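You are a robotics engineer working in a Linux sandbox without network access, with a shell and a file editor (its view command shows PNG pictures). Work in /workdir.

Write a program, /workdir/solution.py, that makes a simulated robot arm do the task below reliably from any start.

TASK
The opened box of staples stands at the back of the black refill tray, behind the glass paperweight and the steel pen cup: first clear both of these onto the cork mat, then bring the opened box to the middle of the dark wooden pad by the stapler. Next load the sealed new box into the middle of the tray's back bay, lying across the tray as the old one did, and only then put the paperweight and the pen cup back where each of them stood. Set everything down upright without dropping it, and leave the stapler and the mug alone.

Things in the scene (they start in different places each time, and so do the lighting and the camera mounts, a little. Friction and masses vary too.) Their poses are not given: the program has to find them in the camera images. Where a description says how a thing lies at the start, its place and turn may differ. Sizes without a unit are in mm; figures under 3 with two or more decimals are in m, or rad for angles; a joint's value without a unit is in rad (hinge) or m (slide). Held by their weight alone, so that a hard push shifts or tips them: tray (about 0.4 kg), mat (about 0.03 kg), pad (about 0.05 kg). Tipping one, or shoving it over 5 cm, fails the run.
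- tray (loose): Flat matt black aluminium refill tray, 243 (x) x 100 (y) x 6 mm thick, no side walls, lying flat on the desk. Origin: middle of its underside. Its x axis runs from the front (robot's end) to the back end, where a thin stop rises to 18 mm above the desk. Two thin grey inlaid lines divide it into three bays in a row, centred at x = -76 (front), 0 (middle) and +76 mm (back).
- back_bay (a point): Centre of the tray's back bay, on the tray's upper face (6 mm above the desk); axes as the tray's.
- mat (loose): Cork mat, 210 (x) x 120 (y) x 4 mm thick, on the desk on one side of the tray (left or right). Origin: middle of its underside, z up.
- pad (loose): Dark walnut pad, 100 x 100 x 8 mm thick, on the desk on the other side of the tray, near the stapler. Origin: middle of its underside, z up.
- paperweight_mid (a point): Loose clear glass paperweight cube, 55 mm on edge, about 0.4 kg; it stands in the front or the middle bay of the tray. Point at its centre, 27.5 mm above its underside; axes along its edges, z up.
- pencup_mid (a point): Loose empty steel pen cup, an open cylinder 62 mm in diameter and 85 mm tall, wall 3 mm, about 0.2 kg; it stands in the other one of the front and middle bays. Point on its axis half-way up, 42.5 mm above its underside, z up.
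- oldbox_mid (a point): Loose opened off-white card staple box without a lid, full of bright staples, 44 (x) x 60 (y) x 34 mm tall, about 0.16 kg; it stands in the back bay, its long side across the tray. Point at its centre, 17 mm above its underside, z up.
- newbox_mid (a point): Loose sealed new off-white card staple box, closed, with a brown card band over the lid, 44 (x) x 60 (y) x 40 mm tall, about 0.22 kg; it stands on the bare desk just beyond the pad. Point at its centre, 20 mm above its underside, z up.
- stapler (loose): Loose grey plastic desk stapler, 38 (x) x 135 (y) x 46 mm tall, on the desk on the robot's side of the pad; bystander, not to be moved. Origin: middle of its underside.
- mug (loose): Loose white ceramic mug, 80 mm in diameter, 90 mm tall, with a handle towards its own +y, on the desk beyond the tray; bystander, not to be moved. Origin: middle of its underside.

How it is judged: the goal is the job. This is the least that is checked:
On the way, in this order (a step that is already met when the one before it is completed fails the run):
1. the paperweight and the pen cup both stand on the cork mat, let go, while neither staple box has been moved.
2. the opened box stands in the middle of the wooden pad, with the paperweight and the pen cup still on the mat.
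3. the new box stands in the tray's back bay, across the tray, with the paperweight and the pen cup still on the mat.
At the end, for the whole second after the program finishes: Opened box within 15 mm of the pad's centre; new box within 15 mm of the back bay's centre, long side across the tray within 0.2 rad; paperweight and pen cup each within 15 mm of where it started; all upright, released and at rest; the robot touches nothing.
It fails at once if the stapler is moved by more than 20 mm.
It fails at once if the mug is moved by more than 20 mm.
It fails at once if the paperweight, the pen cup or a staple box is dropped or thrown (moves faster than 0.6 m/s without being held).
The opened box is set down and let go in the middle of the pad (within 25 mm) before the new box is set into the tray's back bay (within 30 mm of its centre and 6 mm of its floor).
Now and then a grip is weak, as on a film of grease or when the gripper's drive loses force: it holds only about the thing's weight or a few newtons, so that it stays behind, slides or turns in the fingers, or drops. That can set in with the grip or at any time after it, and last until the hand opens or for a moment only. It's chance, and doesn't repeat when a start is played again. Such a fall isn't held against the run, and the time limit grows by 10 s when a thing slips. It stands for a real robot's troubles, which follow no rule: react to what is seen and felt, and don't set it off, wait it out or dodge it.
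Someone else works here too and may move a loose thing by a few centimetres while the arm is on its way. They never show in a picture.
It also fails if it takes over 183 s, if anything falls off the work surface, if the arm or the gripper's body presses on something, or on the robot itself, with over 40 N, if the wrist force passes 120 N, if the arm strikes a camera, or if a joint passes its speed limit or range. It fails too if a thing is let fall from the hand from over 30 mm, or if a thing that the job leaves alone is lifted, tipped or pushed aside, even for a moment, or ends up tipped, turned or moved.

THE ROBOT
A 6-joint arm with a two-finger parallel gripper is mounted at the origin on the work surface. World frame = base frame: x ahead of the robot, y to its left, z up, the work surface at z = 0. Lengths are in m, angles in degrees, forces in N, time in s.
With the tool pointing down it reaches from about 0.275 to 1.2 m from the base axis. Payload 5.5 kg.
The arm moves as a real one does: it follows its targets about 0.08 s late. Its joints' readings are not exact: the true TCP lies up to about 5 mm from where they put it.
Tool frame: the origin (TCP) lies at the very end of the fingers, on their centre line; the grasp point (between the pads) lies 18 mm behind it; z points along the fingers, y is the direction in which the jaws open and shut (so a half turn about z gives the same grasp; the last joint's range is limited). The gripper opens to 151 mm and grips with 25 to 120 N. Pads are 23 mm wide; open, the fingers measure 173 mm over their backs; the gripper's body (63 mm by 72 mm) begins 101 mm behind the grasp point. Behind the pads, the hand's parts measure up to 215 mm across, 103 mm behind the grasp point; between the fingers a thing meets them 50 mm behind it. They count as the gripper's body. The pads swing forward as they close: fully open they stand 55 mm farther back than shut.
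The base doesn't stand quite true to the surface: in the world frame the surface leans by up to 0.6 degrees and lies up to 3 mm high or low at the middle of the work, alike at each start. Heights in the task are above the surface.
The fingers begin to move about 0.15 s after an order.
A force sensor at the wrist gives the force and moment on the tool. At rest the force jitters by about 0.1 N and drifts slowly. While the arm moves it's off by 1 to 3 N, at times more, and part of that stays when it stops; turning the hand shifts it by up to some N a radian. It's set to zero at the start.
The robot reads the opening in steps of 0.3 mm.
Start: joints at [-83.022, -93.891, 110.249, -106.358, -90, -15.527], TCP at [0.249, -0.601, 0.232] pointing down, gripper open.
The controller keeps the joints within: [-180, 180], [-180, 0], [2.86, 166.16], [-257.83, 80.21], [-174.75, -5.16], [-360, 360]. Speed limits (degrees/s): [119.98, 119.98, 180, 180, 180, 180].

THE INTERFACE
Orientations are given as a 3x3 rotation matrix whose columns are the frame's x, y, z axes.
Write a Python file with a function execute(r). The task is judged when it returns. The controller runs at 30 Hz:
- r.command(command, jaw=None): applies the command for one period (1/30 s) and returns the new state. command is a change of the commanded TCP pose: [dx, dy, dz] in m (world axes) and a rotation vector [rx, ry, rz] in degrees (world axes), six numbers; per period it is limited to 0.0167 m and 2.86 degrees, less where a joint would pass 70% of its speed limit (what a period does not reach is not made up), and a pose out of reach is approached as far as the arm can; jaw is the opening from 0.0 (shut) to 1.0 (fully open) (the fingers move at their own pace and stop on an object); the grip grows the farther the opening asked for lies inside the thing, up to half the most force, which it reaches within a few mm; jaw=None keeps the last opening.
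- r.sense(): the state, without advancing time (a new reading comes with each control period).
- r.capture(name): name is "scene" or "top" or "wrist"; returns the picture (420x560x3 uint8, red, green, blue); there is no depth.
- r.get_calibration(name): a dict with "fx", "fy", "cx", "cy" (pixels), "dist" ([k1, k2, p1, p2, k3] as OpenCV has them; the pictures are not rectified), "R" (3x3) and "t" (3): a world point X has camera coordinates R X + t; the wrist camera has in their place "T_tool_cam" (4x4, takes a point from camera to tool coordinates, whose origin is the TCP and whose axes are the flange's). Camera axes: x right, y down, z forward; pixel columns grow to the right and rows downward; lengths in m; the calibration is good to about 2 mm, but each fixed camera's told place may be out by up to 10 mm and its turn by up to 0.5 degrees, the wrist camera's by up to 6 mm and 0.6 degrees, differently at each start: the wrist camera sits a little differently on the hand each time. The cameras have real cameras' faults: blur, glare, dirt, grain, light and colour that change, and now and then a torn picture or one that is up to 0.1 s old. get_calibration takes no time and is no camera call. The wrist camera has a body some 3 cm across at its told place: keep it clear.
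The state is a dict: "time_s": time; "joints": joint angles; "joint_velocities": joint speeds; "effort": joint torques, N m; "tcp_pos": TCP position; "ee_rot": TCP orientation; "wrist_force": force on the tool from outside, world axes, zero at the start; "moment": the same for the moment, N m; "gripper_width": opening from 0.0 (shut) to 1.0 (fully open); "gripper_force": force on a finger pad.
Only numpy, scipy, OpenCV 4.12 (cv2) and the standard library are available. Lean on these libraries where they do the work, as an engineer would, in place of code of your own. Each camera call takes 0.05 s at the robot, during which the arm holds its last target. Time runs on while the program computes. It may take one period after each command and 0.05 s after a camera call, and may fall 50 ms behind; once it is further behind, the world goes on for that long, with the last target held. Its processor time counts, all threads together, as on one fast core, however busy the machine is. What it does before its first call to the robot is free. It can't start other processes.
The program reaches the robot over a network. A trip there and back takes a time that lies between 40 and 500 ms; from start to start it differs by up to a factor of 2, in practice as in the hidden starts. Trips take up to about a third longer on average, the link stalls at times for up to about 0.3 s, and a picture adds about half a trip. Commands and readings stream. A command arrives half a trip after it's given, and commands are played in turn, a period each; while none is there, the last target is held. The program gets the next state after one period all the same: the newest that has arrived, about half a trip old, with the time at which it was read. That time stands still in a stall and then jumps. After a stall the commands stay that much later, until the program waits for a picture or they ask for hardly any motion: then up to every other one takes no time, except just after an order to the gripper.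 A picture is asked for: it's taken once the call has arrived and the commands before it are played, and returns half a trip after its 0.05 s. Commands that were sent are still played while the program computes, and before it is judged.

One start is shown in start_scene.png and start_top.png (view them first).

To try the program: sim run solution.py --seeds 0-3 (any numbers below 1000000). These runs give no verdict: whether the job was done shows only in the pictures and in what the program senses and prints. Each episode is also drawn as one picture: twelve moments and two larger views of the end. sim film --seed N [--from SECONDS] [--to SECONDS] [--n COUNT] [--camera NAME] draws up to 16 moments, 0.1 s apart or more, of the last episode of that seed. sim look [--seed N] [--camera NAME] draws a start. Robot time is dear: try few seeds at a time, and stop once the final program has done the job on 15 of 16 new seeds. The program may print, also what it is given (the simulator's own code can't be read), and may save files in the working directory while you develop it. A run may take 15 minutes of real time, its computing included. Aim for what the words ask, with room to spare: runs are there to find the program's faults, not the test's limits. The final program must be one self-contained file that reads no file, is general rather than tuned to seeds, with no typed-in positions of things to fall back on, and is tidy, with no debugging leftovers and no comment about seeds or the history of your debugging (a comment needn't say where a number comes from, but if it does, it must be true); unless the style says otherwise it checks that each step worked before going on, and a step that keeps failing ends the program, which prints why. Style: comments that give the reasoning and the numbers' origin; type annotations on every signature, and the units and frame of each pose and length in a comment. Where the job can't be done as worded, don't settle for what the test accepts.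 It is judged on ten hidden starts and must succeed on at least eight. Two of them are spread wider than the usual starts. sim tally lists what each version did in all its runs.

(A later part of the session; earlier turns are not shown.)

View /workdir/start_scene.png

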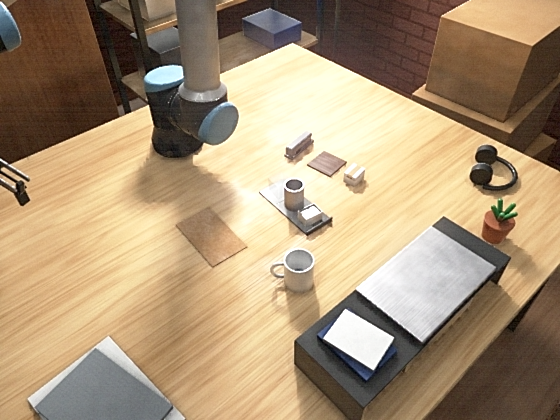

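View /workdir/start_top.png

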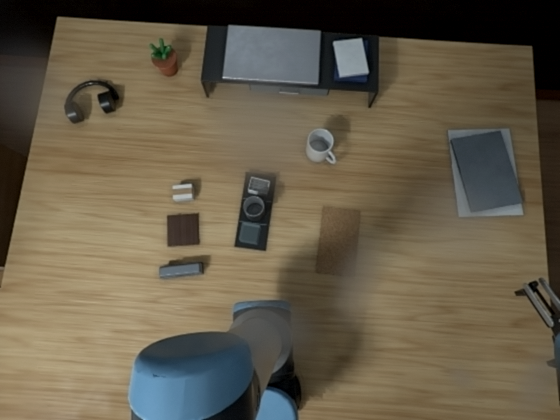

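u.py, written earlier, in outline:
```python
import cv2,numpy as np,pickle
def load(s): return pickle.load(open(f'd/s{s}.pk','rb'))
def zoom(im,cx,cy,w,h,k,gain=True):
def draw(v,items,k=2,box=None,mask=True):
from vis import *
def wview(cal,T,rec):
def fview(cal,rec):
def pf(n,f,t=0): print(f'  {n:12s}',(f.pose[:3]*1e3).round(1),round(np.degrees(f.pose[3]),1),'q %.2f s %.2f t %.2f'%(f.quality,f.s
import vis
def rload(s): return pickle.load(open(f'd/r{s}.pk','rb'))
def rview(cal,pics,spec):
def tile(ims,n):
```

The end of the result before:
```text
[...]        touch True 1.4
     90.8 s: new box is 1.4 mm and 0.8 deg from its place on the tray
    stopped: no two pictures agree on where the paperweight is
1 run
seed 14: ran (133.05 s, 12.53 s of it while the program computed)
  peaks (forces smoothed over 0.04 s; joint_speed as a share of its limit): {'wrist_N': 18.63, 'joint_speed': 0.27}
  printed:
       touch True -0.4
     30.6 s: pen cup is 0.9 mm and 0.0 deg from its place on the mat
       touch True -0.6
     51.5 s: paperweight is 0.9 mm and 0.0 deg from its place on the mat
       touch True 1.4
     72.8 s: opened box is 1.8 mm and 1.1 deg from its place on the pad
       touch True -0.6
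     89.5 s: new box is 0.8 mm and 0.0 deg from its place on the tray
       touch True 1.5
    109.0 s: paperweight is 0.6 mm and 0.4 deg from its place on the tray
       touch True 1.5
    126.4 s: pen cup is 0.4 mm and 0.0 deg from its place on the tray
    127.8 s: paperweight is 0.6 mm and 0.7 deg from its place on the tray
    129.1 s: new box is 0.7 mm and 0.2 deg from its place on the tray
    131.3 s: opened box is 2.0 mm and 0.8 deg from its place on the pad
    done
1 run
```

```bash
cd /workdir; cat > t6.py <<'E'
from u import *
import sys
s=int(sys.argv[1]);names=sys.argv[2:]
cal,pics,tr,fits=rload(s)
for i,f in enumerate(fits):
    if f[0][:3] in names: print(i,f[0],[v[0] for v in f[1]],f[4],round(f[5],2),round(f[6],2))
sheet(s,f'm{s}.png',lambda i,f:f[0][:3] in names)
E
python3 t6.py 23 mat mug; python3 t6.py 29 mat pap mug;  python3 t6.py 14 mat pap mug
```

View /workdir/m23.png

View /workdir/m29.png

```text
7 mug [0, 3, 4] [ 0.8141 -0.0162 -0.0018  0.    ] 0.93 0.1
12 mat [0, 3, 4] [ 0.6603 -0.0337 -0.0018  0.0538] 0.32 0.57
18 mug [0, 3, 4, 5] [ 0.8137 -0.0164 -0.0021  0.    ] 0.93 0.07
23 mat [0, 3, 4, 5] [ 0.6603 -0.0337 -0.0021  0.0473] 0.3 0.59
29 mug [0, 3, 4, 5, 6] [ 0.5976  0.3061 -0.0023  0.    ] 0.45 0.98
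34 mat [0, 3, 4, 5, 6] [ 0.5267 -0.1579 -0.0023 -0.0494] 0.4 1.0
6 paperweight [3, 4] [ 0.5039  0.0893  0.0045 -0.0151] 0.71 0.6
7 mug [0, 3, 4] [ 0.7737  0.0027 -0.0015  0.    ] 0.77 0.17
12 mat [0, 3, 4] [ 0.5145 -0.1744 -0.0015 -0.0215] 0.52 0.99
13 mat [5] [ 0.5144 -0.1744 -0.0015 -0.0188] 0.45 0.99
16 mat [7] [ 0.5111 -0.173  -0.0015 -0.0363] 0.46 0.44
17 mat [8] [ 0.5115 -0.1745 -0.0015 -0.0197] 0.39 0.46
18 mat [9] [ 0.5115 -0.173  -0.0015 -0.0275] 0.48 1.0
20 mat [10] [ 0.5149 -0.1746 -0.0015 -0.0353] 0.41 0.83
21 paperweight [10] [0.5047 0.0905 0.0045 0.0016] 0.89 1.0
22 paperweight [11] [ 0.505   0.09    0.0045 -0.0197] 0.66 0.95
23 mat [12] [ 0.5121 -0.1715 -0.0015 -0.0208] 0.45 0.77
24 mat [13] [ 0.5119 -0.1708 -0.0015 -0.0226] 0.47 0.8
25 paperweight [13] [ 0.4619 -0.1701  0.0025 -0.0329] 0.62 1.0
26 mat [14] [ 0.5124 -0.1718 -0.0015 -0.0268] 0.45 0.9
27 paperweight [14] [ 0.4617 -0.1711  0.0025 -0.0158] 0.61 1.0
28 mat [15] [ 0.511  -0.1709 -0.0015 -0.0252] 0.37 0.9
29 paperweight [15] [ 0.4605 -0.1703  0.0025 -0.0301] 0.62 1.0
30 mat [16] [ 0.5097 -0.1706 -0.0015 -0.0267] 0.42 0.82
31 paperweight [16] [ 0.4614 -0.1698  0.0025 -0.0334] 0.66 1.0
46 paperweight [26] [ 0.4614 -0.17    0.0025 -0.0334] 0.64 1.0
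48 paperweight [27] [ 0.4618 -0.1708  0.0025 -0.0307] 0.61 1.0
50 paperweight [28] [ 0.4602 -0.1704  0.0025 -0.0334] 0.61 1.0
52 paperweight [29] [ 0.4612 -0.1695  0.0025 -0.0334] 0.67 1.0
53 paperweight [30] [ 0.4607 -0.171   0.0025 -0.0256] 0.56 0.78
6 paperweight [3, 4] [0.6161 0.0382 0.006  0.1024] 0.87 0.71
7 mug [0, 3, 4] [0.8319 0.1983 0.     0.    ] 0.89 0.1
12 mat [0, 3, 4] [0.5492 0.2854 0.     0.0558] 0.72 1.0
13 mat [5] [0.5494 0.2847 0.     0.0741] 0.71 0.78
16 mat [7] [0.5495 0.2879 0.     0.0696] 0.8 0.76
17 mat [8] [0.5504 0.2877 0.     0.0761] 0.77 0.76
18 mat [9] [0.5495 0.2884 0.     0.067 ] 0.86 0.79
20 mat [10] [0.5489 0.284  0.     0.0692] 0.7 0.82
21 paperweight [10] [0.616  0.0382 0.006  0.1171] 0.91 0.81
22 paperweight [11] [0.6162 0.0378 0.006  0.1051] 0.82 0.95
23 mat [12] [0.5501 0.288  0.     0.0618] 0.64 0.48
24 mat [13] [0.5498 0.2881 0.     0.0626] 0.65 0.47
25 mat [14] [0.5505 0.2878 0.     0.0679] 0.77 0.87
26 paperweight [14] [0.6008 0.2916 0.004  0.0618] 0.9 1.0
44 paperweight [26] [0.6007 0.2913 0.004  0.0639] 0.89 1.0
45 paperweight [27] [0.601  0.2913 0.004  0.0703] 0.83 1.0
48 paperweight [29] [0.6162 0.0384 0.006  0.0982] 0.92 0.79
56 paperweight [34] [0.6162 0.0384 0.006  0.0926] 0.92 0.79
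```

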